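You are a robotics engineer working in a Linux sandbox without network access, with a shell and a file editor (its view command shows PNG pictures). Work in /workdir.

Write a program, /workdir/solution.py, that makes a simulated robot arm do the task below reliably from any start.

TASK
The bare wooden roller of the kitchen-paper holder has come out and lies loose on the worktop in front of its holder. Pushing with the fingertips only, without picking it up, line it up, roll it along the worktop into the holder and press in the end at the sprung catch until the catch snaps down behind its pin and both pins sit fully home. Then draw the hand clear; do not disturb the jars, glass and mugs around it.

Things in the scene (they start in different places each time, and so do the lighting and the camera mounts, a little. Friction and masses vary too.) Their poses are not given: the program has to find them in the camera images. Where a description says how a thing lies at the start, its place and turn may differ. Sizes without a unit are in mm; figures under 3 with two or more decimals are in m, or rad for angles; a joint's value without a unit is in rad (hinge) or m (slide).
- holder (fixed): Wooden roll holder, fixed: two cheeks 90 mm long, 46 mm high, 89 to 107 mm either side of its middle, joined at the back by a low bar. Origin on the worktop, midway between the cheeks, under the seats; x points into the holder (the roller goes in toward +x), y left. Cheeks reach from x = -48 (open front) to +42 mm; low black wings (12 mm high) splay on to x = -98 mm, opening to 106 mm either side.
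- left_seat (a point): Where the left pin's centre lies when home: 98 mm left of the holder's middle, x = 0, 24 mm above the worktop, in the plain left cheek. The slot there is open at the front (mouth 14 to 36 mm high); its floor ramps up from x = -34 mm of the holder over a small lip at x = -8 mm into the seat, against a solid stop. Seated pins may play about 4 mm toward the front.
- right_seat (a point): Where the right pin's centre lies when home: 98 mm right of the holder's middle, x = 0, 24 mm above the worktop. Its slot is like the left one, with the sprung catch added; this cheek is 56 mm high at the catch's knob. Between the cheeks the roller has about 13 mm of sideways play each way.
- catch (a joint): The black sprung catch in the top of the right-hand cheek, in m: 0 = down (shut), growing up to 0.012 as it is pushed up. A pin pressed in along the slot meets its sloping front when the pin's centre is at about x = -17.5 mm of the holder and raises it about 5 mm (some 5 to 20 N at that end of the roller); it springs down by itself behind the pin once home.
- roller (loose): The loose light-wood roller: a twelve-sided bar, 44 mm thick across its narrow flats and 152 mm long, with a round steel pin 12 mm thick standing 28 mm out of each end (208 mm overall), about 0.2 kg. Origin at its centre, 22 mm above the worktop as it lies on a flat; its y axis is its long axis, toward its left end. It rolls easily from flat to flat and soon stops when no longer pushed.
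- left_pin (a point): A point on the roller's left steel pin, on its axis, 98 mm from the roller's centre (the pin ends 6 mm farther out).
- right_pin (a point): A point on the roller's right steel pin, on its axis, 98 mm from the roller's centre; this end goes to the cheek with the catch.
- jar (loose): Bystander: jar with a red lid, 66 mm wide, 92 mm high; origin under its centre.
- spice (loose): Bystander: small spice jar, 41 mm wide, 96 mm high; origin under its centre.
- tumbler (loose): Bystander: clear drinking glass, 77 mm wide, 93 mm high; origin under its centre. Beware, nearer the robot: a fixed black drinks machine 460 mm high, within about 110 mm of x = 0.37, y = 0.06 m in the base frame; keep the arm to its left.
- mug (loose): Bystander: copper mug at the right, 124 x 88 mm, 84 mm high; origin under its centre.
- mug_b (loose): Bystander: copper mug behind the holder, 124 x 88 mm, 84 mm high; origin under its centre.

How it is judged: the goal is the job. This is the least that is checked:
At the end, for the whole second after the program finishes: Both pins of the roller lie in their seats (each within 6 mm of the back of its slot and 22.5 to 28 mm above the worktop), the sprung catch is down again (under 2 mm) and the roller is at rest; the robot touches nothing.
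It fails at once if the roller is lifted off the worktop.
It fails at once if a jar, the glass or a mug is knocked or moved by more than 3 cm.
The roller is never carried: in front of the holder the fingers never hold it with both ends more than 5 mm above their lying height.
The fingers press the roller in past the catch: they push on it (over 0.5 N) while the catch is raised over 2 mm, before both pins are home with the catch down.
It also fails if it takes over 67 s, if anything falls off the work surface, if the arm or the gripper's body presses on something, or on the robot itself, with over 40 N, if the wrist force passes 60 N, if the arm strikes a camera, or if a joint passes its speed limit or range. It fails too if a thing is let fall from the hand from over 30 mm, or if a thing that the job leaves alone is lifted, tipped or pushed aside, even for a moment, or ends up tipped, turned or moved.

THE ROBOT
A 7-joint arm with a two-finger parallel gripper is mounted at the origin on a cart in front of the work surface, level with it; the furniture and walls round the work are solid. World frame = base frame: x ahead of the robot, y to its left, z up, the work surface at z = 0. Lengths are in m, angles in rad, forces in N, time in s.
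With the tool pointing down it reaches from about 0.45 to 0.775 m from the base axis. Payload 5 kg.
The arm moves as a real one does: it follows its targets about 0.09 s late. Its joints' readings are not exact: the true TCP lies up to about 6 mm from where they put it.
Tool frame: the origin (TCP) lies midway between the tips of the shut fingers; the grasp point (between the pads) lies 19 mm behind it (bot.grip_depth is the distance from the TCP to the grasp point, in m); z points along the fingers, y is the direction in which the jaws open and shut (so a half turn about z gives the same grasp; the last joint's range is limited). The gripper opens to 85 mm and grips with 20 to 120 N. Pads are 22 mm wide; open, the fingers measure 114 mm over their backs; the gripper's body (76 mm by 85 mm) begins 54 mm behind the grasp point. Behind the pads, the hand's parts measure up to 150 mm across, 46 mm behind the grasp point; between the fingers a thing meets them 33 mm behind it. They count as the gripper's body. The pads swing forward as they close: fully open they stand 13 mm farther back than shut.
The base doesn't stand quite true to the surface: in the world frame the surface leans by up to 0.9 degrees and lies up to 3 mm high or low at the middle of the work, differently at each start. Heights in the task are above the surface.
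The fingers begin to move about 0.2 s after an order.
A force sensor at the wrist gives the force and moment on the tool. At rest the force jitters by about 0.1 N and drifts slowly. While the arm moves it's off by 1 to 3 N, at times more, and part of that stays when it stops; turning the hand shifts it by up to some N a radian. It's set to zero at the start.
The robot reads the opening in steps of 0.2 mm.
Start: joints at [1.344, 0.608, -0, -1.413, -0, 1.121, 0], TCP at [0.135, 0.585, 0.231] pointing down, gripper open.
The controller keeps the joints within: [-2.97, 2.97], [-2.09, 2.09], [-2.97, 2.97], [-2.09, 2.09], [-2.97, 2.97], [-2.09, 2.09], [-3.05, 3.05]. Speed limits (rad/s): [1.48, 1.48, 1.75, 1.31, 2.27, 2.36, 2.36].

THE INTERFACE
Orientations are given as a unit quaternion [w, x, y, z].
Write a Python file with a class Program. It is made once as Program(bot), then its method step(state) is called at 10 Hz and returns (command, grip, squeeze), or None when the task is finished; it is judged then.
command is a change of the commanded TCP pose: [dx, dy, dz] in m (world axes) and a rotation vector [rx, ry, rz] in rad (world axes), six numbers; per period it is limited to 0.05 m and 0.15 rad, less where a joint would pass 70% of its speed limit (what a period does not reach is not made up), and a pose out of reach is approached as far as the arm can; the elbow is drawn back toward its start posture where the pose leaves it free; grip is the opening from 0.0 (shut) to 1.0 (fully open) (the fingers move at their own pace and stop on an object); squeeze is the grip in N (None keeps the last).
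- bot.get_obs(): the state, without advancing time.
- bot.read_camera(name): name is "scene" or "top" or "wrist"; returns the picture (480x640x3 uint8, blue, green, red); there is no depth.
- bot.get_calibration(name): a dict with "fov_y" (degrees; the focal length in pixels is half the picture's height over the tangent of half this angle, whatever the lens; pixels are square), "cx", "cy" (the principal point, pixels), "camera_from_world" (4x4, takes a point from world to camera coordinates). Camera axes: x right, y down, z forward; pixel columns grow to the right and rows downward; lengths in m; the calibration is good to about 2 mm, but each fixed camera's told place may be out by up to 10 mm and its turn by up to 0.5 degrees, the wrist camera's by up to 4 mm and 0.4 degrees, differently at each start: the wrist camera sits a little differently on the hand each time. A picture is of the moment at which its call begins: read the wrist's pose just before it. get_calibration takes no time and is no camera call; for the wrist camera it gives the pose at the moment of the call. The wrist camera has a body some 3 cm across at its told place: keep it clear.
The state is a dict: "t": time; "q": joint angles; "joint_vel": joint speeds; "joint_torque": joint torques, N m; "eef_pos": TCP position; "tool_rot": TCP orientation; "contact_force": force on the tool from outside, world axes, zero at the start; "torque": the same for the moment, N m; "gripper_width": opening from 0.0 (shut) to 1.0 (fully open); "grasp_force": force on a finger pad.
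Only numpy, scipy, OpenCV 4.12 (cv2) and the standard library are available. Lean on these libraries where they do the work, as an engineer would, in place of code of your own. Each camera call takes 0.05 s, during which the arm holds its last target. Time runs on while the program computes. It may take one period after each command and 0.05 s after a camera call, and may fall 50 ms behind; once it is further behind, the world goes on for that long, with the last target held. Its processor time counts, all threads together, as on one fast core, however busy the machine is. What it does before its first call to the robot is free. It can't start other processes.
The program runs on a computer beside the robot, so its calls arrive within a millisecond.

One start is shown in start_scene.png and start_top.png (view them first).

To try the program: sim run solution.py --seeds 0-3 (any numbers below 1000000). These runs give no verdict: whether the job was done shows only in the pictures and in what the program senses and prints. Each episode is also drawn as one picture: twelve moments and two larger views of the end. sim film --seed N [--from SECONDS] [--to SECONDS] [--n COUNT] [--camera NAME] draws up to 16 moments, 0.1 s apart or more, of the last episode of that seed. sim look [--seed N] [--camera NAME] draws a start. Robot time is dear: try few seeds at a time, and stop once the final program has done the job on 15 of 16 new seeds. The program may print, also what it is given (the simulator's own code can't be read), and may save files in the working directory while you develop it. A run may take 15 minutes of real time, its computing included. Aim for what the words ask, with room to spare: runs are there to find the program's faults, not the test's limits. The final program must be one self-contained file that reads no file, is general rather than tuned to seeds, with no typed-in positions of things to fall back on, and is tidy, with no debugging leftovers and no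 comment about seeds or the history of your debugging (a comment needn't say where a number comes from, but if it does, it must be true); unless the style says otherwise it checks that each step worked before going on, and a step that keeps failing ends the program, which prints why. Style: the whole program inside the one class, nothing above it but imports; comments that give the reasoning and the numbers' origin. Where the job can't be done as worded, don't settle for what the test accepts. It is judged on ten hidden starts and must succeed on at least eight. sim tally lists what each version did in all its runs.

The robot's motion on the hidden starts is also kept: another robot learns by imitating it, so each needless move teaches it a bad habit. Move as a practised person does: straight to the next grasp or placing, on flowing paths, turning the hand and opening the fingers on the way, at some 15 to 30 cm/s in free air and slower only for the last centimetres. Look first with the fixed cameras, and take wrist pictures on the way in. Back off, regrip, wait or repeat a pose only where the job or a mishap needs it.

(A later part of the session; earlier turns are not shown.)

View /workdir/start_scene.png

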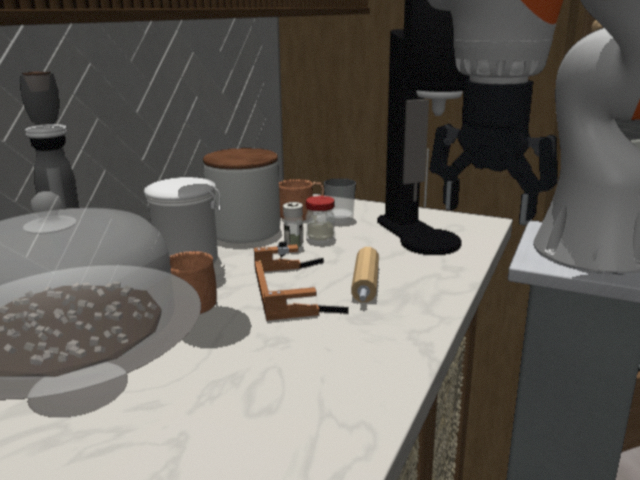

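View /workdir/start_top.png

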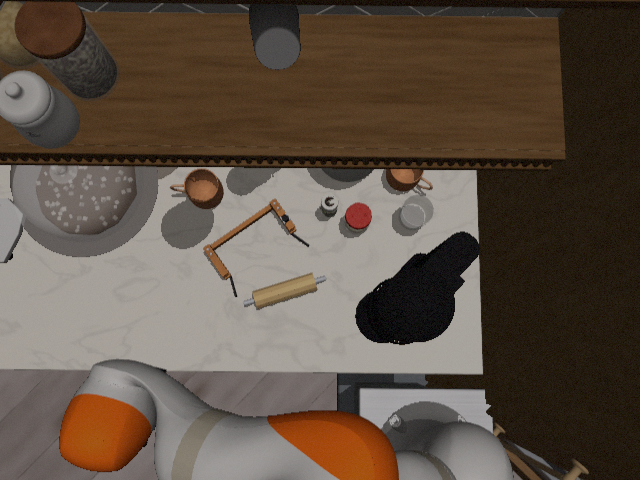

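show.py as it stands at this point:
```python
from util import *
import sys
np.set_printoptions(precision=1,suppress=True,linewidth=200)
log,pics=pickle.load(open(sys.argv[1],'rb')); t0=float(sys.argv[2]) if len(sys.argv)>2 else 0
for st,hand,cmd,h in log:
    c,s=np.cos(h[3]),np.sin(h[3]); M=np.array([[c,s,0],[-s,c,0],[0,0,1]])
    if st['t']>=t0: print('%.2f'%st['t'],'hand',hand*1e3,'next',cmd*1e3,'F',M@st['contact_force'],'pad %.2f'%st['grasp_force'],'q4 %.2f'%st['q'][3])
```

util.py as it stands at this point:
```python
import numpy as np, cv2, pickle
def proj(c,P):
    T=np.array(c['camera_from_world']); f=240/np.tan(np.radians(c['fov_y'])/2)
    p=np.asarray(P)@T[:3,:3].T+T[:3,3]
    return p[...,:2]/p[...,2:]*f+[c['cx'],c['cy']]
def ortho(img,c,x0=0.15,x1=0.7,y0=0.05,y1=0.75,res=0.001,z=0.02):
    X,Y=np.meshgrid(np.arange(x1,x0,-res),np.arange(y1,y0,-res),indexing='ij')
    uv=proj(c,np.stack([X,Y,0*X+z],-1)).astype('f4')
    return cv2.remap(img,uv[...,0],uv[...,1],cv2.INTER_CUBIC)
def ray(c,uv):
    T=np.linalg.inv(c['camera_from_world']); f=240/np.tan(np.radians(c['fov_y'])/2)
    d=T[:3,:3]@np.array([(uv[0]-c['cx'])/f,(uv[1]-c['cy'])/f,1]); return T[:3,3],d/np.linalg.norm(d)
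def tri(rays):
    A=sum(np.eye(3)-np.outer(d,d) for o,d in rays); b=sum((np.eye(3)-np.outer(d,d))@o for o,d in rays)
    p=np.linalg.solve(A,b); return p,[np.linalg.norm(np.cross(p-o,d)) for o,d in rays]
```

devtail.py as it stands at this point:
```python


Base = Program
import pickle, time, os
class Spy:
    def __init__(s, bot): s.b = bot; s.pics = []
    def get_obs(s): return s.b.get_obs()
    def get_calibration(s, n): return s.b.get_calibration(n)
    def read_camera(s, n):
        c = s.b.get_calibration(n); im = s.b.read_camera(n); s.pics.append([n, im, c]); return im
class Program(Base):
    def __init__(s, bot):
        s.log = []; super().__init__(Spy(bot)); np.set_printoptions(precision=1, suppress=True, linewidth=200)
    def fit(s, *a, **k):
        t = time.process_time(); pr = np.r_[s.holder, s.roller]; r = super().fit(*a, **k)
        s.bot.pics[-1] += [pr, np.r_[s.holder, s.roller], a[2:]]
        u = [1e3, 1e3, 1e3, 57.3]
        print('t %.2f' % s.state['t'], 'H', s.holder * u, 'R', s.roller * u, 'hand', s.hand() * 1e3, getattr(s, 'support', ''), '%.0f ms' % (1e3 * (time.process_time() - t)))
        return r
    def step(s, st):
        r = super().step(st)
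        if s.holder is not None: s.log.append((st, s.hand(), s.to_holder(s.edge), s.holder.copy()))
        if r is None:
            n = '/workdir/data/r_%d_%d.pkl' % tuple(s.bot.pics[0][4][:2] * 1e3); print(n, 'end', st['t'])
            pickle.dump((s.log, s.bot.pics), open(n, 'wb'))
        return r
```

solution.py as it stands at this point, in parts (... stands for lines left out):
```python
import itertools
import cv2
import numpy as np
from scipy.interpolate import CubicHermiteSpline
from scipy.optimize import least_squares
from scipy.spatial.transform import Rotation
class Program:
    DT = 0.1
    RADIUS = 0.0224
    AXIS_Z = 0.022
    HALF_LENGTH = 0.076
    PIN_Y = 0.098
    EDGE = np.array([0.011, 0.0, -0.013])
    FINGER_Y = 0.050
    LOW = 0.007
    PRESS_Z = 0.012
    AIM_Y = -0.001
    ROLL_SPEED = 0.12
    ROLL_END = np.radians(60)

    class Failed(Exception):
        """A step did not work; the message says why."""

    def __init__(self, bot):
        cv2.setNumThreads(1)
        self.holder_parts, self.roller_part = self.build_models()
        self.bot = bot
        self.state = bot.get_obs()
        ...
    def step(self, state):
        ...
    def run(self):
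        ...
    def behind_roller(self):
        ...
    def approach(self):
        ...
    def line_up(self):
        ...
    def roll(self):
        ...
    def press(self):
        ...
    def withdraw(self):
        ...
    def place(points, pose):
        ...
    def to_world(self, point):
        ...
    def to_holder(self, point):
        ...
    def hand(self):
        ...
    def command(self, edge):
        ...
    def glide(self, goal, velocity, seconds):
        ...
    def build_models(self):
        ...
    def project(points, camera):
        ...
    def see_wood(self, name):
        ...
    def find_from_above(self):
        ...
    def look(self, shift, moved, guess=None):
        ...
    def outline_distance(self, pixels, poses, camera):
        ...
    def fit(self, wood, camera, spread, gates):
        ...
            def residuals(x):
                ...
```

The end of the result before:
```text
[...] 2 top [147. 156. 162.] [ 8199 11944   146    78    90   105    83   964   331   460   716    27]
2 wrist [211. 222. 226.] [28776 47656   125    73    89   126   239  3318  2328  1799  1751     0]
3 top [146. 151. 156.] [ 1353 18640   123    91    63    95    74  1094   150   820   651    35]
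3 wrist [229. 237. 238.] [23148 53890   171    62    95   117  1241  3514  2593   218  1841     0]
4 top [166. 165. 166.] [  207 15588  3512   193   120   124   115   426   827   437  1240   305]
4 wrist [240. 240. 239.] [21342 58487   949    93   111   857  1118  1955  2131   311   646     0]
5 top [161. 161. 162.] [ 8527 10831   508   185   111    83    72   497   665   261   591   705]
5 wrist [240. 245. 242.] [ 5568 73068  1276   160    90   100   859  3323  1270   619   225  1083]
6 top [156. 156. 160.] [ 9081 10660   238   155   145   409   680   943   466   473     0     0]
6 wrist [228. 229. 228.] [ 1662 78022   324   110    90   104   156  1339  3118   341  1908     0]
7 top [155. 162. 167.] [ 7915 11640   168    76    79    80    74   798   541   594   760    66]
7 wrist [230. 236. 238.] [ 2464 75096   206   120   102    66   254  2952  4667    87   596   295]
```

```bash
cd /workdir; cat > solution.py <<'E'
import itertools

import cv2
import numpy as np
from scipy.interpolate import CubicHermiteSpline
from scipy.optimize import least_squares
from scipy.spatial.transform import Rotation


class Program:
    """Lines the roller up, rolls it into its holder and presses it past the catch.

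    The hand stays open, points down and faces into the holder, so that the narrow sides
    of the two fingertips form a pusher parallel to the seats. The point that is steered,
    the "edge", lies midway between the fingertips' leading corners.

    Poses are [x, y, z, yaw]: the holder's in the world, the roller's in the holder's
    frame. Paths are planned in the holder's frame too. Units are m, rad, s and N.
    """

    DT = 0.1

    # The roller, from the task's sizes. Its outline is drawn as a cylinder whose radius is
    # the mean of the twelve-sided bar's: 22 mm to a flat, 22.8 mm to a corner.
    RADIUS = 0.0224
    HALF_LENGTH = 0.076
    PIN_Y = 0.098
    LYING_Z = 0.022
    SEATED_Z = 0.024

    # The edge in the tool frame: half the 22 mm pad ahead, and open pads stand 13 mm back.
    EDGE = np.array([0.011, 0.0, -0.013])
    # Outer corner of an open fingertip: half of 85 mm plus a pad about 7 mm thick.
    FINGER_Y = 0.050
    # The elbow nears its limit inside 0.45 m from the base. There the hand leans, keeping
    # the wrist (0.29 m behind the edge, by the start pose) out at that radius.
    MIN_REACH = 0.45
    WRIST_TO_EDGE = 0.29

    # Edge height for lining up: low, to leave pad for the rolling stroke, yet clear of the
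    # worktop with the wrist camera's 4 mm of doubt.
    LOW_Z = 0.008
    # Edge height for pressing: below the roller's axis, so that the pads push level.
    PRESS_Z = 0.014
    # A roller some 12 mm to the left slips its pin past the side of the catch, so aim just
    # right of the middle and keep well inside the 13 mm of play.
    AIM_Y = -0.001
    MAX_OFFSET = 0.008
    # From here on the 12 mm pins are at the slots' mouths (x = -48 mm).
    IN_HOLDER_X = -0.055
    # Seated pins may play 4 mm toward the front; 1 mm more is allowed for the camera.
    HOME_X = -0.005

    # The roller slides with under 1 N and the moving sensor is off by some 3 N.
    BUMP_FORCE = 15.0
    # The catch takes up to 20 N at the pin, so 25 N at a finger 40 mm inboard of it.
    MAX_PRESS_FORCE = 34.0
    TRIES = 3

    class Failed(Exception):
        """A step did not work; the message says why."""

    def __init__(self, bot):
        cv2.setNumThreads(1)
        self.holder_parts, self.roller_part = self.build_models()
        self.bot = bot
        self.state = bot.get_obs()
        # Commands are changes, so the commanded pose is kept here.
        self.tcp = np.array(self.state["eef_pos"])
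        self.rot = Rotation.from_quat(self.state["tool_rot"], scalar_first=True)
        self.edge = self.tcp + self.rot.apply(self.EDGE)
        self.heading = self.rot.as_euler("ZYX")[0]
        self.velocity = np.zeros(3)
        self.holder = self.roller = None
        # Distance from the edge to the axis of a roller it touches; measured while pushing.
        self.gap = self.RADIUS
        self.job = self.run()

    def step(self, state):
        self.state = state
        return next(self.job, None)

    # ------------------------------------------------------------------ the job

    def run(self):
        """The whole job, as a generator that yields one command per period."""
        try:
            self.find_from_above()
            yield from self.approach()
            yield from self.roll_in()
            yield from self.seat()
        except self.Failed as why:
            print("Stopped:", why)
            if self.roller is not None and self.hand()[2] < 0.05:
                yield from self.withdraw()

    def approach(self):
        """Swing in from the left, above everything, and look again on the way down."""
        above = self.contact_point() + [-0.025, 0.025, 0.11]
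        # At a mean of 0.21 m/s the curve peaks below 0.3 m/s.
        seconds = np.linalg.norm(self.to_world(above) - self.edge) / 0.21
        yield from self.glide(above, [0, -0.13, -0.17], seconds)

        # The top camera may put things 25 mm off, but it is right about how the roller lies
        # to the holder. So shift both to where the wrist camera finds the roller, then refine.
        wood, camera = self.see_wood("wrist")
        found = self.search(wood, camera, [self.roller_part], [self.holder[3] + self.roller[3]], "roller")
        self.holder[:2] += found[:2] - self.to_world(self.roller[:3])[:2]
        self.fit(wood, camera, [0.01, 0.01, 0.005, 0.015], [0.001, 0.001, 0.001, 0.01], (20, 6, 3))
        yield from self.glide(self.contact_point() - [0.004, 0, 0], [0.06, 0, 0], 0.9)

    def roll_in(self):
        """Line up and roll; go on from wherever the roller stops if that is short of the slots."""
        for _ in range(self.TRIES):
            yield from self.line_up()
            yield from self.roll()
            if self.roller[0] > self.IN_HOLDER_X:
                return
            yield from self.drop_behind(self.contact_point())
        raise self.Failed("the roller keeps stopping short of the holder")

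    def line_up(self):
        """Square and centre the roller with a short level push.

        Pushed level, the roller slides: the pads grip it better than the worktop does. The
        finger that meets it first swings it about its far end until the other one touches,
        and a slanting push takes it sideways with the fingers.
        """
        for _ in range(self.TRIES):
            start = self.contact_point()
            skew = self.roller[3]
            # Swinging square moves the centre a little away from the finger that pushes.
            end_y = self.AIM_Y + np.sign(skew) * self.FINGER_Y * (1 / np.cos(skew) - 1)
            squaring = (self.HALF_LENGTH + self.FINGER_Y) * abs(np.tan(skew))
            # A slant of 1 in 3 stays within the pads' friction.
            centring = 3 * abs(end_y - start[1])
            end = np.array([start[0] + max(squaring, centring) + 0.008, 0, start[2]])
            now = self.to_holder(self.edge)
            end[0] = max(end[0], now[0] + 0.012)
            end[1] = now[1] + end_y - start[1]
            yield from self.glide(end, [0.06, 0, 0], (end[0] - now[0]) / 0.06)

            self.look([self.hand()[0] + self.gap, self.AIM_Y, self.LYING_Z, 0], doubt=0.01)
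            # 0.03 rad of skew drifts the roller 3 mm over the 0.1 m that it has to roll.
            if abs(self.roller[3]) < 0.03:
                self.gap = min(self.roller[0] - self.hand()[0], self.RADIUS + 0.005)
                if abs(self.roller[1] - self.AIM_Y) < 0.004:
                    return
        raise self.Failed("the roller will not line up with the holder")

    def roll(self):
        """Set the roller rolling with one stroke up its back, and see how far it has run.

        The back of a rolling bar rises as fast as the bar advances, so the pads do the same
        until their tips pass its axis; from there the tips follow the cycloid of the spot
        they touch. Let go at 0.12 m/s, the roller runs on into the slots.
        """
        start = self.to_holder(self.edge)
        straight = self.LYING_Z - start[2]
        for rolled in np.cumsum([0.10, 0.12, 0.12]) * self.DT:
            turn = max(rolled - straight, 0) / self.RADIUS
            tip = start + [rolled + self.RADIUS * (1 - np.cos(turn)), 0,
                           min(rolled, straight) + self.RADIUS * np.sin(turn)]
            yield self.command(self.to_world(tip))
        # Follow through, slowing, while the roller draws ahead.
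        yield from self.glide(tip + [0.022, 0, 0.004], [0.02, 0, -0.01], 0.4)
        self.look([self.hand()[0] + 0.03, self.roller[1], self.LYING_Z, 0], doubt=0.03)

    def drop_behind(self, contact):
        """Come down just short of a contact point, never onto the roller's shoulder."""
        goal = contact - [0.004, 0, 0]
        now = self.to_holder(self.edge)
        if goal[0] < now[0]:
            yield from self.glide([goal[0], now[1], now[2]], [0, 0, -0.03], 0.3)
        seconds = max(np.linalg.norm(self.to_world(goal) - self.edge) / 0.1, 0.4)
        yield from self.glide(goal, [0.04, 0, 0], seconds)

    def seat(self):
        """Press the roller home, draw clear and check both pins."""
        catch_felt = False
        for _ in range(self.TRIES):
            if abs(self.roller[1]) > self.MAX_OFFSET:
                raise self.Failed("the roller lies too far to one side for both seats and the catch")
            # 12 mm to the right, that finger presses near the catch's end of the wood while
            # its back still clears the cheek by 20 mm.
            yield from self.drop_behind(np.array([self.contact_point()[0], self.roller[1] - 0.012, self.PRESS_Z]))
            catch_felt |= yield from self.press()
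            yield from self.withdraw()
            self.look([-0.003, self.roller[1], self.SEATED_Z, 0], doubt=0.01)
            # With its pin this far in, the catch has nothing to rest on and is down.
            if self.roller[0] - self.PIN_Y * abs(np.sin(self.roller[3])) > self.HOME_X:
                if not catch_felt:
                    raise self.Failed("the pins are home, but the catch was not felt on the way")
                return
        raise self.Failed("the pins will not go home")

    def press(self):
        """Push until the stops are felt. Returns whether the catch was felt before them.

        The catch can push back harder than is needed to feel the stops, so the two are told
        apart by place: the catch is behind the pin 5 mm before home.
        """
        zero = np.array(self.state["contact_force"])
        inward = self.place([1, 0, 0], [0, 0, 0, self.holder[3]])
        target = self.to_holder(self.edge)
        catch_felt = False
        while True:
            force = (zero - self.state["contact_force"]) @ inward
            x = self.hand()[0] + self.gap
            catch_felt |= -0.02 < x < -0.005 and force > 2.5
            if force > self.MAX_PRESS_FORCE or (x > -0.003 and force > 8) or x > 0.008:
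                return catch_felt
            # Slow from 6 cm/s to 2 cm/s for the catch (met at x = -17.5 mm). Against the stops
            # the force climbs about 8 N per mm, so slow further near them and under load.
            speed = np.interp(x, [-0.035, -0.02, -0.008, -0.004], [0.06, 0.02, 0.02, 0.01])
            target[0] += min(speed, np.interp(force, [10, 30], [0.06, 0.005])) * self.DT
            yield self.command(self.to_world(target))

    def withdraw(self):
        """Back off the roller, then up; low enough for the wrist to stay under the shelf."""
        start = self.to_holder(self.edge)
        self.velocity = np.zeros(3)
        yield from self.glide(start + [-0.022, 0, 0.006], [-0.11, 0, 0.07], 0.3, guarded=False)
        yield from self.glide(start + [-0.06, 0, 0.07], [0, 0, 0], 0.6, guarded=False)

    def contact_point(self):
        """Where the edge, centred on the roller's back, brings the first finger up to it."""
        x, y, z, skew = self.roller
        return np.array([x - self.gap / np.cos(skew) - self.FINGER_Y * abs(np.tan(skew)),
                         y - self.RADIUS * np.sin(skew),
                         z - self.LYING_Z + self.LOW_Z])

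    # ------------------------------------------------------------------- motion

    @staticmethod
    def place(points, pose):
        """Turn points by a pose's yaw and move them to its position."""
        c, s = np.cos(pose[3]), np.sin(pose[3])
        return np.asarray(points) @ np.array([[c, s, 0], [-s, c, 0], [0, 0, 1]]) + pose[:3]

    def to_world(self, point):
        return self.place(point, self.holder)

    def to_holder(self, point):
        return self.place(point - self.holder[:3], [0, 0, 0, -self.holder[3]])

    def hand(self):
        """The measured edge, in the holder's frame."""
        rot = Rotation.from_quat(self.state["tool_rot"], scalar_first=True)
        return self.to_holder(self.state["eef_pos"] + rot.apply(self.EDGE))

    def command(self, edge):
        """The command that takes the edge to a world point, with the fingers open."""
        lean = np.arcsin(max(self.MIN_REACH - np.hypot(*edge[:2]), 0) / self.WRIST_TO_EDGE)
        rot = Rotation.from_euler("ZYX", [self.heading, lean, np.pi])
        tcp = edge - rot.apply(self.EDGE)
        change = np.r_[tcp - self.tcp, (rot * self.rot.inv()).as_rotvec()]
        self.velocity = (edge - self.edge) / self.DT
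        self.edge, self.tcp, self.rot = edge, tcp, rot
        return change, 1.0, None

    def glide(self, goal, velocity, seconds, guarded=True):
        """Curve on from the present motion to pass a goal at a velocity, facing into the holder."""
        steps = max(round(seconds / self.DT), 2)
        velocity = self.to_world(velocity) - self.holder[:3]
        path = CubicHermiteSpline([0, steps * self.DT],
                                  [[*self.edge, self.heading], [*self.to_world(goal), self.holder[3]]],
                                  [[*self.velocity, 0], [*velocity, 0]])
        for point in path(np.arange(1, steps + 1) * self.DT):
            if guarded and np.linalg.norm(self.state["contact_force"]) > self.BUMP_FORCE:
                raise self.Failed("the hand met something that does not give way")
            self.heading = point[3]
            yield self.command(point[:3])
        self.velocity = velocity

    # ------------------------------------------------------------------- vision

    def build_models(self):
        """Corners of the convex wooden parts of the holder, and of the roller.

        The sizes (mm) are the task's, except the back bar's and the upper rails' front
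        end, which were measured in wrist pictures.
        """
        boxes = [[(31, 42), (-89, 89), (0, 25)]]
        for y in ((89, 107), (-107, -89)):
            # Each cheek: below the slot, above it, and the stop behind the 12 mm pin.
            boxes += [[(-48, 42), y, (0, 14)], [(-43.5, 42), y, (36, 46)], [(6, 42), y, (0, 46)]]
        holder = [np.array(list(itertools.product(*box))) / 1000 for box in boxes]
        roller = np.array([[self.RADIUS * np.cos(a), y, self.RADIUS * np.sin(a)]
                           for a in np.linspace(0, 2 * np.pi, 24, endpoint=False)
                           for y in (-self.HALF_LENGTH, self.HALF_LENGTH)])
        return holder, roller

    @staticmethod
    def project(points, camera):
        pose = np.asarray(camera["camera_from_world"])
        focal = 240 / np.tan(np.radians(camera["fov_y"]) / 2)
        p = points @ pose[:3, :3].T + pose[:3, 3]
        return p[..., :2] / p[..., 2:] * focal + [camera["cx"], camera["cy"]]

    def see_wood(self, name):
        """Take a picture; return its mask of wood-coloured pixels and its calibration."""
        camera = self.bot.get_calibration(name)
        image = self.bot.read_camera(name).astype(np.float32)
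        # The brightest pixels are the white worktop, which gives the colour of the light.
        sample = image[::8, ::8].reshape(-1, 3)
        white = np.median(sample[sample[:, 0] >= np.percentile(sample[:, 0], 85)], axis=0)
        blue, red = image[..., 0] / white[0], image[..., 2] / white[2]
        # In sample pictures the worktop scores under 0.1, and wood over 0.2 even in glare.
        # The 0.15 keeps the noise in black things from scoring.
        wood = (red - blue) / (red + 0.15) > 0.14
        return cv2.medianBlur(wood.astype(np.uint8), 3), camera

    def search(self, wood, camera, parts, yaws, name):
        """Rough world pose of a thing: slide its plan over a plan view of the wood mask."""
        cell, half = 0.004, 32
        # The view covers the arm's reach ahead and to the left, at the things' mid height.
        ticks = np.arange(0, 0.8, cell)
        grid = np.stack(np.meshgrid(ticks, ticks, [0.025]), -1)[:, :, 0]
        pixels = self.project(grid, camera).astype(np.float32)
        plan = cv2.remap(wood.astype(np.float32), pixels, None, cv2.INTER_LINEAR)
        matches = []
        for yaw in yaws:
            shape = np.zeros((2 * half + 1, 2 * half + 1), np.float32)
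            for part in parts:
                corners = (self.place(part, [0, 0, 0, yaw])[:, :2] / cell + half) * 16
                cv2.fillConvexPoly(shape, cv2.convexHull(corners.astype(np.int32)), 1, shift=4)
            # The score is the share of wood inside the shape less the share round about it,
            # so a mug or the shelf scores low and a true match close to 1.
            rim = cv2.dilate(shape, np.ones((7, 7))) - shape
            scores = cv2.matchTemplate(plan, shape / shape.sum() - rim / rim.sum(), cv2.TM_CCORR)
            _, score, _, where = cv2.minMaxLoc(scores)
            matches.append((score, where, yaw))
        score, where, yaw = max(matches)
        if score < 0.45:
            raise self.Failed(f"the {name} is not to be seen")
        return np.r_[(np.array(where) + half) * cell, 0, yaw]

    def find_from_above(self):
        wood, camera = self.see_wood("top")
        # Every heading that leads away from the robot in the part of the worktop searched.
        yaws = np.radians(np.arange(-30, 121, 5))
        self.holder = self.search(wood, camera, self.holder_parts, yaws, "holder")
        roller = self.search(wood, camera, [self.roller_part], yaws, "roller")
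        self.roller = np.r_[self.to_holder(roller[:3])[:2], self.LYING_Z, roller[3] - self.holder[3]]
        # From so far above, heights cannot be told and are held.
        doubt = [0.005, 0.005, 0.0001, 0.1]
        self.fit(wood, camera, doubt, doubt, (3, 1.5))

    def look(self, expected, doubt):
        """Measure the roller, expected within `doubt` along x, and touch up the holder's pose."""
        wood, camera = self.see_wood("wrist")
        self.roller = np.array(expected)
        self.fit(wood, camera, [0.002, 0.002, 0.002, 0.005], [doubt, 0.008, 0.001, 0.08], (60, 12, 3))

    def outline_distances(self, pixels, poses, camera):
        """Signed distance of each pixel from each part's outline; the roller's row is the last."""
        rows = []
        for part in self.holder_parts + [self.place(self.roller_part, poses[4:])]:
            p = self.project(self.place(part, poses[:4]), camera)
            p = p[cv2.convexHull(p.astype(np.float32), returnPoints=False)[:, 0]]
            side = np.roll(p, -1, axis=0) - p
            normal = side[:, ::-1] * [1, -1] / np.hypot(*side.T)[:, None]
            rows.append((normal @ pixels.T - (normal * p).sum(1)[:, None]).max(0))
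        return np.array(rows)

    def fit(self, wood, camera, holder_doubt, roller_doubt, gates):
        """Refine both poses so that the models' joint outline lies on the mask's.

        The doubts weight the present poses as a prior, which holds whatever the picture
        does not show. Each pass uses only the mask's outline within a gate (in pixels) of
        the models', under a Cauchy loss, so pins, fingers and other wood do not pull on it.
        """
        rows, cols = np.nonzero(wood[:, 1:] != wood[:, :-1])
        upright = np.c_[cols + 0.5, rows]
        rows, cols = np.nonzero(wood[1:] != wood[:-1])
        outline = np.r_[upright, np.c_[cols, rows + 0.5]]
        prior, doubt = np.r_[self.holder, self.roller], np.r_[holder_doubt, roller_doubt]

        def distance(x, pixels):
            return self.outline_distances(pixels, prior + x * doubt, camera).min(0)

        def residuals(x, pixels, gate):
            d = distance(x, pixels) * 4 / gate
            return np.r_[np.sign(d) * np.sqrt(np.log1p(d * d)), x]

        x = np.zeros(8)
        for gate in gates:
            near = outline[abs(distance(x, outline)) < gate]
            # 400 points are plenty, and keep the fit within one period.
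            near = near[::len(near) // 400 + 1]
            x = least_squares(residuals, x, args=(near, gate), method="lm", max_nfev=60, ftol=1e-3).x
        poses = prior + x * doubt

        # The outline in view is at least the roller's two long sides; ask for one and a bit.
        ends = self.place([[0, self.HALF_LENGTH, 0], [0, -self.HALF_LENGTH, 0]], poses[4:])
        length = np.linalg.norm(np.diff(self.project(self.place(ends, poses[:4]), camera), axis=0))
        if np.sum(abs(self.outline_distances(outline, poses, camera)[-1]) < 2) < 1.2 * length:
            raise self.Failed("the roller's outline does not match the picture")
        self.holder, self.roller = poses[:4], poses[4:]
E
python3 - <<'E'
s=open('/workdir/devtail.py').read()
s=s.replace("getattr(s, 'support', '')","'gap %.1f' % (s.gap*1e3)").replace("        if r is None:\n","        if r is None:\n            s.bot.read_camera('scene')\n")
open('/workdir/devtail.py','w').write(s)
E
cat solution.py devtail.py > dev.py; sim run dev.py --seeds 5-7
```

```text
seed 5: ran (9.2 s)
  peaks (forces smoothed over 0.04 s; joint_speed as a share of its limit): {'wrist_N': 12.2, 'joint_speed': 0.42}
  printed:
    t 0.00 H [496.6 415.   -0.   36. ] R [-154.1   -2.2   22.   -17.2] hand [-184.7  357.   244.3] gap 22.4 31 ms
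    t 1.75 H [500.1 412.7   1.   35.8] R [-154.1   -2.2   22.   -17.3] hand [-219.1   44.3  129.4] gap 22.4 28 ms
    t 3.60 H [502.2 414.8   2.3  35.8] R [-128.4   -0.5   22.3    0.1] hand [-153.4   -3.6    6.7] gap 22.4 36 ms
    t 4.35 H [501.  414.6   4.   35.5] R [-54.   -1.5  22.5   0.2] hand [-85.3  -4.9  42.3] gap 25.1 48 ms
    t 7.80 H [501.1 414.6   2.4  35.6] R [ 0.1 -2.6 26.1  0. ] hand [-80.6 -13.3  82.3] gap 25.1 39 ms
    /workdir/data/r_496_415.pkl end 7.8
seed 6: stopped at 4.93 s: the arm or the gripper's body pressed on something with over 40 N (arm forearm on soda_maker_1_c0) (4.93 s)
  peaks (forces smoothed over 0.04 s; joint_speed as a share of its limit): {'wrist_N': 3.77, 'joint_speed': 0.42}
  printed:
    t 0.00 H [478.4 371.1   0.   37.5] R [-126.     2.    22.    -6.3] hand [-134.   385.5  244.3] gap 22.4 29 ms
    t 1.85 H [478.3 371.5   8.8  37.1] R [-126.     2.    22.4   -6.5] hand [-178.8   39.5  121.6] gap 22.4 31 ms
    t 3.30 H [479.7 370.6   8.2  37.2] R [-111.8    2.1   24.3    0.4] hand [-133.8    0.9    8.9] gap 22.4 36 ms
    t 4.05 H [478.1 371.8  10.   36.9] R [-50.8  -0.4  23.4   0.7] hand [-64.2  -1.8  43.5] gap 22.0 48 ms
seed 7: ran (8.05 s)
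  peaks (forces smoothed over 0.04 s; joint_speed as a share of its limit): {'wrist_N': 3.86, 'joint_speed': 0.5}
  printed:
    t 0.00 H [512.4 470.3   0.   35.5] R [-148.5    6.2   22.    12.5] hand [-232.6  319.6  244.3] gap 22.4 24 ms
    t 1.55 H [507.7 467.6   5.8  35.1] R [-148.5    6.2   22.2   12.3] hand [-202.4   36.5  124.7] gap 22.4 28 ms
    t 3.20 H [509.9 467.3   7.1  35.2] R [-130.5    2.5   22.2    1. ] hand [-153.     1.9    6.9] gap 22.4 34 ms
    t 3.95 H [507.9 467.7   8.5  35.3] R [-68.2   0.5  22.4   0.2] hand [-84.4   0.4  42.7] gap 22.5 40 ms
    t 5.00 H [509.2 468.    9.5  35. ] R [-52.8   1.2  21.4   0.5] hand [-84.6  -0.5   7.4] gap 22.5 52 ms
    Stopped: the roller's outline does not match the picture
    /workdir/data/r_512_470.pkl end 6.7
seed 5 drawn, picture: /workdir/pics/film_13_5.png
seed 6 drawn, picture: /workdir/pics/film_13_6.png
seed 7 drawn, picture: /workdir/pics/film_13_7.png
3 run
```

View /workdir/pics/film_13_6.png

```bash
cd /workdir; python3 show.py data/r_512_470.pkl 2.4; echo; python3 show.py data/r_496_415.pkl 2.6; python3 -c "
from util import *
log,pics=pickle.load(open('data/r_512_470.pkl','rb'))
l2,p2=pickle.load(open('data/r_496_415.pkl','rb'))
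for st,*_ in l2[::8]: print(st['q'].round(2), st['eef_pos'].round(3))
cv2.imwrite('pics/a.png',np.vstack([np.hstack([p[1] for p in pics[2:5]]),np.hstack([pics[5][1],p2[-2][1],cv2.resize(p2[-1][1][230:350,230:390],(640,480),interpolation=cv2.INTER_CUBIC)])]))"
```

View /workdir/pics/a.png

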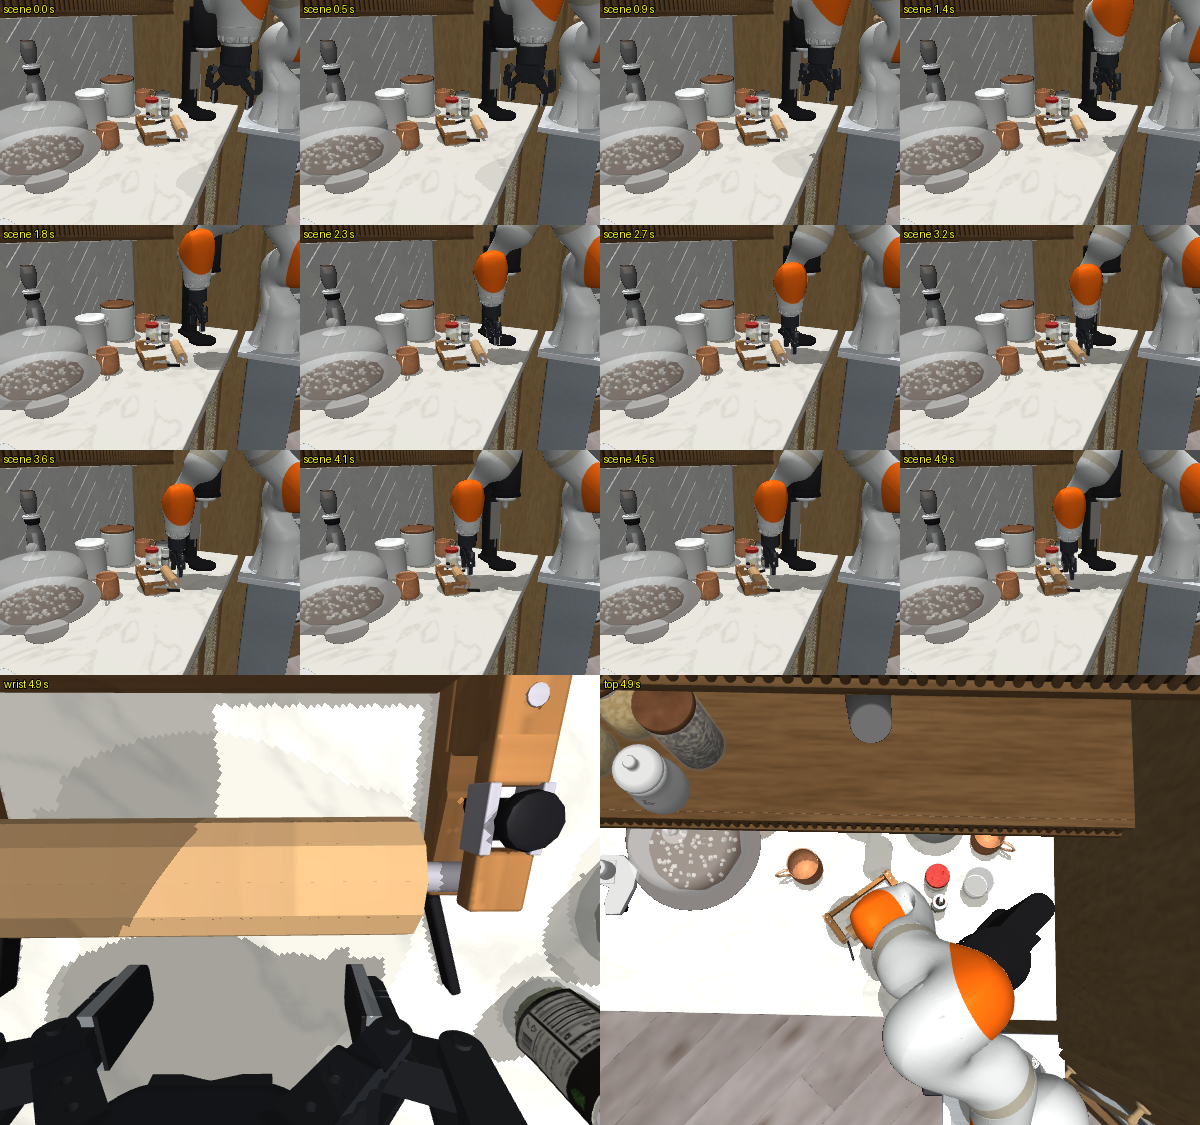

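```text
2.40 hand [-194.7    0.    14.5] next [-186.4    1.4    8.2] F [-0.2  0.1 -0.2] pad 0.00 q4 -1.86
2.50 hand [-190.4    0.9   10. ] next [-180.5    1.3    8.2] F [ 0.4 -0.3 -0.4] pad 0.00 q4 -1.85
2.60 hand [-185.     1.3    8.4] next [-174.8    1.1    8.2] F [-0.6 -0.3 -0.2] pad 0.00 q4 -1.83
2.70 hand [-179.2    1.3    8.2] next [-169.3    0.9    8.2] F [ 0.3 -0.4  0.8] pad 0.00 q4 -1.81
2.80 hand [-173.6    1.1    8.2] next [-163.9    0.6    8.2] F [-0.8  0.2  0.3] pad 0.24 q4 -1.80
2.90 hand [-168.1    0.9    8.2] next [-158.3    0.4    8.2] F [-1.   0.4 -0.1] pad 0.24 q4 -1.78
3.00 hand [-162.6    0.6    8.2] next [-152.7    0.2    8.2] F [-1.  -0.5  0.5] pad 0.25 q4 -1.76
3.10 hand [-157.1    0.4    8.2] next [-146.8    0.2    8.2] F [-0.9 -0.1 -0.4] pad 0.26 q4 -1.74
3.20 hand [-153.     1.9    6.9] next [-138.5    1.8   16.9] F [-0.8 -0.3  0.7] pad 0.28 q4 -1.73
3.35 hand [-145.8    1.7    9.9] next [-125.4    1.8   28.8] F [-2.3 -0.5 -1.5] pad 0.39 q4 -1.70
3.45 hand [-135.3    1.8   19.7] next [-107.     1.8   38.8] F [-0.5 -0.4  0.6] pad 0.00 q4 -1.67
3.55 hand [-120.6    1.9   30.8] next [-93.5   1.8  45.2] F [-0.5  0.7 -0. ] pad 0.00 q4 -1.63
3.65 hand [-104.1    1.9   39.9] next [-87.7   1.8  46.2] F [0.5 0.  0.4] pad 0.00 q4 -1.58
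3.75 hand [-92.6   1.8  45. ] next [-86.1   1.8  44.6] F [ 0.5 -0.1  0.9] pad 0.00 q4 -1.54
3.85 hand [-87.6   1.8  45.6] next [-85.    1.8  42.8] F [ 0.2 -0.2  0.6] pad 0.00 q4 -1.52
3.95 hand [-84.4   0.4  42.7] next [-85.6   0.4  41.6] F [-0.3 -0.3  0.3] pad 0.00 q4 -1.51
4.10 hand [-84.3   0.4  41.5] next [-91.5   0.4  42.5] F [ 0.  -0.1 -0.1] pad 0.00 q4 -1.51
4.20 hand [-87.3   0.4  41.8] next [-94.9   0.4  41.4] F [-0.  -0.7  0.2] pad 0.00 q4 -1.52
4.30 hand [-92.    0.4  42.1] next [-95.6   0.4  34.5] F [-0.7  0.   0.5] pad 0.00 q4 -1.54
4.40 hand [-94.6   0.4  39.4] next [-96.9   0.4  23.4] F [-0.3 -0.6  0.6] pad 0.00 q4 -1.55
4.50 hand [-95.8   0.4  31.6] next [-97.1   0.4  13. ] F [-0.2  0.2  0.4] pad 0.00 q4 -1.55
4.60 hand [-96.8   0.4  21.1] next [-94.9   0.4   8.4] F [-0.4  0.  -0.1] pad 0.00 q4 -1.55
4.70 hand [-96.5   0.4  12.4] next [-90.3   0.    8.4] F [-0.7 -0.5 -0.2] pad 0.00 q4 -1.55
4.80 hand [-93.8   0.3   8.7] next [-84.7  -0.6   8.4] F [-1.   0.2  0.1] pad 0.00 q4 -1.54
4.90 hand [-88.9  -0.1   8.4] next [-78.7  -1.    8.4] F [-0.9 -0.3 -0. ] pad 0.00 q4 -1.52
5.00 hand [-84.6  -0.5   7.4] next [-70.   -0.8  17.4] F [-0.2 -0.1  0.7] pad 0.00 q4 -1.50
5.15 hand [-77.2  -0.8  10.4] next [-56.8  -0.8  29.3] F [-0.9 -0.9 -2.1] pad 0.00 q4 -1.48
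5.25 hand [-66.7  -0.8  20.2] next [-38.1  -0.8  39.1] F [-0.4 -0.9  0.1] pad 0.00 q4 -1.44
5.35 hand [-51.8  -0.7  31.3] next [-24.5  -0.8  45.4] F [-1.5 -0.9 -0.5] pad 0.00 q4 -1.39
5.45 hand [-35.1  -0.7  40.2] next [-18.8  -0.8  46.5] F [1.  0.  0.5] pad 0.00 q4 -1.33
5.55 hand [-23.7  -0.8  45.2] next [-17.2  -0.8  44.9] F [0.7 0.1 0.8] pad 0.00 q4 -1.28
5.65 hand [-18.7  -0.8  45.9] next [-16.1  -0.8  43.1] F [ 0.2 -0.5  0.5] pad 0.00 q4 -1.26
5.75 hand [-17.   -0.8  44.4] next [-19.4  -0.8  43.1] F [-0.1 -0.2  0.5] pad 0.00 q4 -1.25
5.90 hand [-17.2  -0.8  43.1] next [-27.5  -0.8  44.4] F [ 0.7 -0.2  2.6] pad 1.23 q4 -1.26
6.00 hand [-21.6  -0.8  43.5] next [-38.1  -0.8  49.1] F [ 0.7 -0.4 -0.4] pad 0.00 q4 -1.27
6.10 hand [-30.2  -0.8  45.7] next [-48.6  -0.8  58.7] F [-0.4 -0.5 -0.1] pad 0.00 q4 -1.31
6.20 hand [-40.6  -0.8  51.7] next [-57.7  -0.8  71.9] F [ 0.2  0.1 -0.5] pad 0.00 q4 -1.35
6.30 hand [-50.6  -0.8  62.1] next [-65.4  -0.8  86.3] F [-1.2  0.2 -0.2] pad 0.00 q4 -1.39
6.40 hand [-59.3  -0.8  75.4] next [-71.1  -0.8  99.6] F [ 0.1 -0.6 -0.4] pad 0.00 q4 -1.42
6.50 hand [-66.4  -0.8  89.4] next [-74.8  -0.8 109.3] F [-0.3  0.   0.6] pad 0.00 q4 -1.44
6.60 hand [-71.7  -0.8 101.6] next [-76.1  -0.8 113.1] F [-0.5 -0.8  1. ] pad 0.00 q4 -1.46
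6.70 hand [-74.7  -0.8 109.8] next [-76.1  -0.8 113.1] F [-0.7 -0.1  0.8] pad 0.00 q4 -1.47

2.60 hand [-206.2    3.6   14.8] next [-197.2    4.4    8. ] F [ 0.5 -0.9 -0. ] pad 0.00 q4 -2.00
2.70 hand [-201.5    4.2   10. ] next [-191.3    4.2    8. ] F [ 0.1 -0.3 -0.3] pad 0.00 q4 -2.00
2.80 hand [-196.     4.3    8.2] next [-185.5    3.5    8. ] F [-0.2 -0.3 -0.2] pad 0.00 q4 -1.99
2.90 hand [-190.1    4.     8. ] next [-179.9    2.4    8. ] F [-0.5 -0.9  0.2] pad 0.33 q4 -1.97
3.00 hand [-184.3    3.1    8. ] next [-174.3    1.2    8. ] F [-0.4 -1.5  0.2] pad 0.20 q4 -1.96
3.10 hand [-178.7    2.1    8. ] next [-168.8   -0.1    8. ] F [-0.3 -0.   0.6] pad 0.22 q4 -1.94
3.20 hand [-173.1    0.9    8. ] next [-163.2   -1.3    8. ] F [-0.3 -1.1  0.9] pad 0.22 q4 -1.92
3.30 hand [-167.5   -0.4    8. ] next [-157.5   -2.4    8. ] F [-0.4 -0.4  1.5] pad 0.22 q4 -1.91
3.40 hand [-161.9   -1.6    8. ] next [-151.8   -3.1    8. ] F [-0.5 -0.6  0.2] pad 0.22 q4 -1.89
3.50 hand [-156.3   -2.5    8. ] next [-145.9   -3.4    8. ] F [-0.8 -0.6 -0.4] pad 0.23 q4 -1.87
3.60 hand [-153.4   -3.6    6.7] next [-138.9   -3.9   16.7] F [-0.8  0.2  0.5] pad 0.36 q4 -1.86
3.75 hand [-146.1   -3.9    9.8] next [-125.9   -3.9   28.6] F [-2.1 -0.8 -1.5] pad 0.36 q4 -1.84
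3.85 hand [-135.7   -3.9   19.5] next [-107.5   -3.9   38.6] F [-0.8 -1.  -1.2] pad 0.00 q4 -1.81
3.95 hand [-121.1   -3.8   30.6] next [-94.1  -3.9  45.1] F [-1.   0.2  0.3] pad 0.00 q4 -1.77
4.05 hand [-104.6   -3.8   39.7] next [-88.3  -3.9  46.1] F [ 1.3 -1.1  1.1] pad 0.00 q4 -1.72
4.15 hand [-93.2  -3.8  44.9] next [-86.6  -3.9  44.4] F [ 0.9 -0.5  0.5] pad 0.00 q4 -1.68
4.25 hand [-88.2  -3.9  45.5] next [-85.5  -3.9  42.6] F [ 1.1 -0.1  0.7] pad 0.00 q4 -1.66
4.35 hand [-85.3  -4.9  42.3] next [-83.8  -6.2  36.1] F [ 0.6 -0.4  0.4] pad 0.00 q4 -1.66
4.50 hand [-84.2  -5.3  39.4] next [-84.8  -9.2  27. ] F [ 0.5 -0.   0.7] pad 0.00 q4 -1.65
4.60 hand [-84.   -7.   33.7] next [-85.3 -12.1  18. ] F [ 0.7 -0.3  0.7] pad 0.00 q4 -1.65
4.70 hand [-84.8  -9.8  24.9] next [-83.2 -13.5  14. ] F [ 0.1 -0.4  0.3] pad 0.00 q4 -1.65
4.80 hand [-84.7 -12.3  17.5] next [-77.2 -13.5  14. ] F [-0.4 -0.4 -1.3] pad 0.00 q4 -1.65
4.90 hand [-81.7 -13.4  14.3] next [-71.2 -13.5  14. ] F [-0.1 -0.1 -0.8] pad 0.00 q4 -1.64
5.00 hand [-75.9 -13.5  14. ] next [-65.2 -13.5  14. ] F [ 0.   0.1 -0. ] pad 0.00 q4 -1.62
5.10 hand [-69.8 -13.5  14. ] next [-59.2 -13.5  14. ] F [ 1.   0.3 -0.2] pad 0.00 q4 -1.60
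5.20 hand [-63.8 -13.5  14. ] next [-53.2 -13.5  14. ] F [ 0.2 -0.2  0.2] pad 0.00 q4 -1.58
5.30 hand [-57.8 -13.5  14. ] next [-47.8 -13.5  14. ] F [ 0.4 -0.9 -0.8] pad 0.00 q4 -1.56
5.40 hand [-52.  -13.5  14. ] next [-44.  -13.5  14. ] F [ 0.4 -0.3 -0.7] pad 0.00 q4 -1.54
5.50 hand [-47.1 -13.5  14. ] next [-41.5 -13.5  14. ] F [ 0.5 -0.6 -0. ] pad 0.00 q4 -1.52
5.60 hand [-43.6 -13.5  14. ] next [-39.5 -13.5  14. ] F [-0.6 -1.  -0.1] pad 0.62 q4 -1.51
5.70 hand [-41.2 -13.5  14. ] next [-37.5 -13.5  14. ] F [-1.1 -0.8  0.1] pad 0.95 q4 -1.50
5.80 hand [-39.4 -13.4  13.8] next [-35.5 -13.5  14. ] F [-5.1  0.4  0.5] pad 2.55 q4 -1.49
5.90 hand [-37.4 -13.4  13.9] next [-33.5 -13.5  14. ] F [-5.8 -0.8  0.3] pad 3.00 q4 -1.49
6.00 hand [-35.6 -13.5  13.8] next [-31.5 -13.5  14. ] F [-5.5 -1.   0.2] pad 2.86 q4 -1.48
6.10 hand [-33.5 -13.5  13.8] next [-29.5 -13.5  14. ] F [-4.6 -0.7  0.1] pad 2.33 q4 -1.47
6.20 hand [-31.4 -13.5  13.9] next [-27.9 -13.5  14. ] F [-3.2 -0.9 -0.2] pad 1.43 q4 -1.46
6.30 hand [-29.2 -13.5  14. ] next [-26.9 -13.5  14. ] F [-0.  -0.3 -0.1] pad 0.00 q4 -1.46
6.40 hand [-27.7 -13.5  14. ] next [-25.9 -13.5  14. ] F [ 0.4 -0.2 -0.2] pad 0.00 q4 -1.45
6.50 hand [-26.6 -13.5  14. ] next [-24.9 -13.5  14. ] F [ 0.8 -0.5  0. ] pad 0.00 q4 -1.45
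6.60 hand [-25.6 -13.5  14. ] next [-23.9 -13.5  14. ] F [ 0.3 -0.4 -0.2] pad 0.00 q4 -1.44
6.70 hand [-24.6 -13.5  14. ] next [-22.9 -13.5  14. ] F [ 0.4 -0.6  0.3] pad 0.03 q4 -1.44
6.80 hand [-23.9 -13.4  13.9] next [-21.9 -13.5  14. ] F [-5.5 -0.6  0.3] pad 2.75 q4 -1.44
6.90 hand [-23.6 -13.4  13.7] next [-25.1 -13.5  14. ] F [-12.2  -0.5   0.3] pad 6.18 q4 -1.43
7.00 hand [-24.  -13.4  13.6] next [-33.3 -13.5  15.3] F [-4.  -0.4 -0.7] pad 2.35 q4 -1.44
7.10 hand [-27.5 -13.5  14.4] next [-43.9 -13.5  20. ] F [ 1.  -0.6 -0.2] pad 0.00 q4 -1.45
7.20 hand [-36.  -13.4  16.7] next [-54.3 -13.5  29.6] F [ 0.4  0.4 -0.1] pad 0.00 q4 -1.48
7.30 hand [-46.4 -13.5  22.6] next [-63.5 -13.5  42.8] F [ 0.1 -0.4 -0.6] pad 0.00 q4 -1.52
7.40 hand [-56.4 -13.5  33. ] next [-71.1 -13.5  57.2] F [-0.4 -1.6 -0.1] pad 0.00 q4 -1.56
7.50 hand [-65.1 -13.5  46.3] next [-76.9 -13.5  70.5] F [ 1.  -1.2 -0.1] pad 0.00 q4 -1.59
7.60 hand [-72.2 -13.5  60.3] next [-80.6 -13.5  80.2] F [-0.  -0.5 -0.3] pad 0.00 q4 -1.62
7.70 hand [-77.4 -13.4  72.5] next [-81.9 -13.5  84. ] F [-0.2 -0.9  0.3] pad 0.00 q4 -1.63
7.80 hand [-80.6 -13.3  82.3] next [-81.9 -13.3  85.6] F [-0.  -0.2  1.1] pad 0.00 q4 -1.64
[ 1.34  0.61  0.   -1.41  0.    1.12 -0.  ] [0.135 0.585 0.231]
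[ 1.27  0.48 -0.07 -1.68  0.04  0.98  0.12] [0.183 0.494 0.212]
[ 1.01  0.45 -0.18 -2.    0.13  0.73  0.1 ] [0.278 0.328 0.133]
[ 0.83  0.72 -0.12 -2.    0.18  0.46 -0.06] [0.318 0.286 0.012]
[ 0.79  0.79 -0.1  -1.91  0.17  0.45 -0.05] [ 0.356  0.308 -0.004]
[ 0.77  0.81 -0.1  -1.68  0.12  0.66 -0.02] [0.42  0.351 0.034]
[ 0.73  0.89 -0.07 -1.62  0.09  0.64 -0.01] [0.438 0.353 0.005]
[ 0.71  0.94 -0.06 -1.49  0.07  0.71  0.01] [0.468 0.374 0.005]
[ 0.7   0.96 -0.04 -1.44  0.05  0.74  0.02] [0.479 0.382 0.005]
[ 0.7   0.88 -0.03 -1.56  0.04  0.71  0.03] [0.454 0.365 0.024]
```

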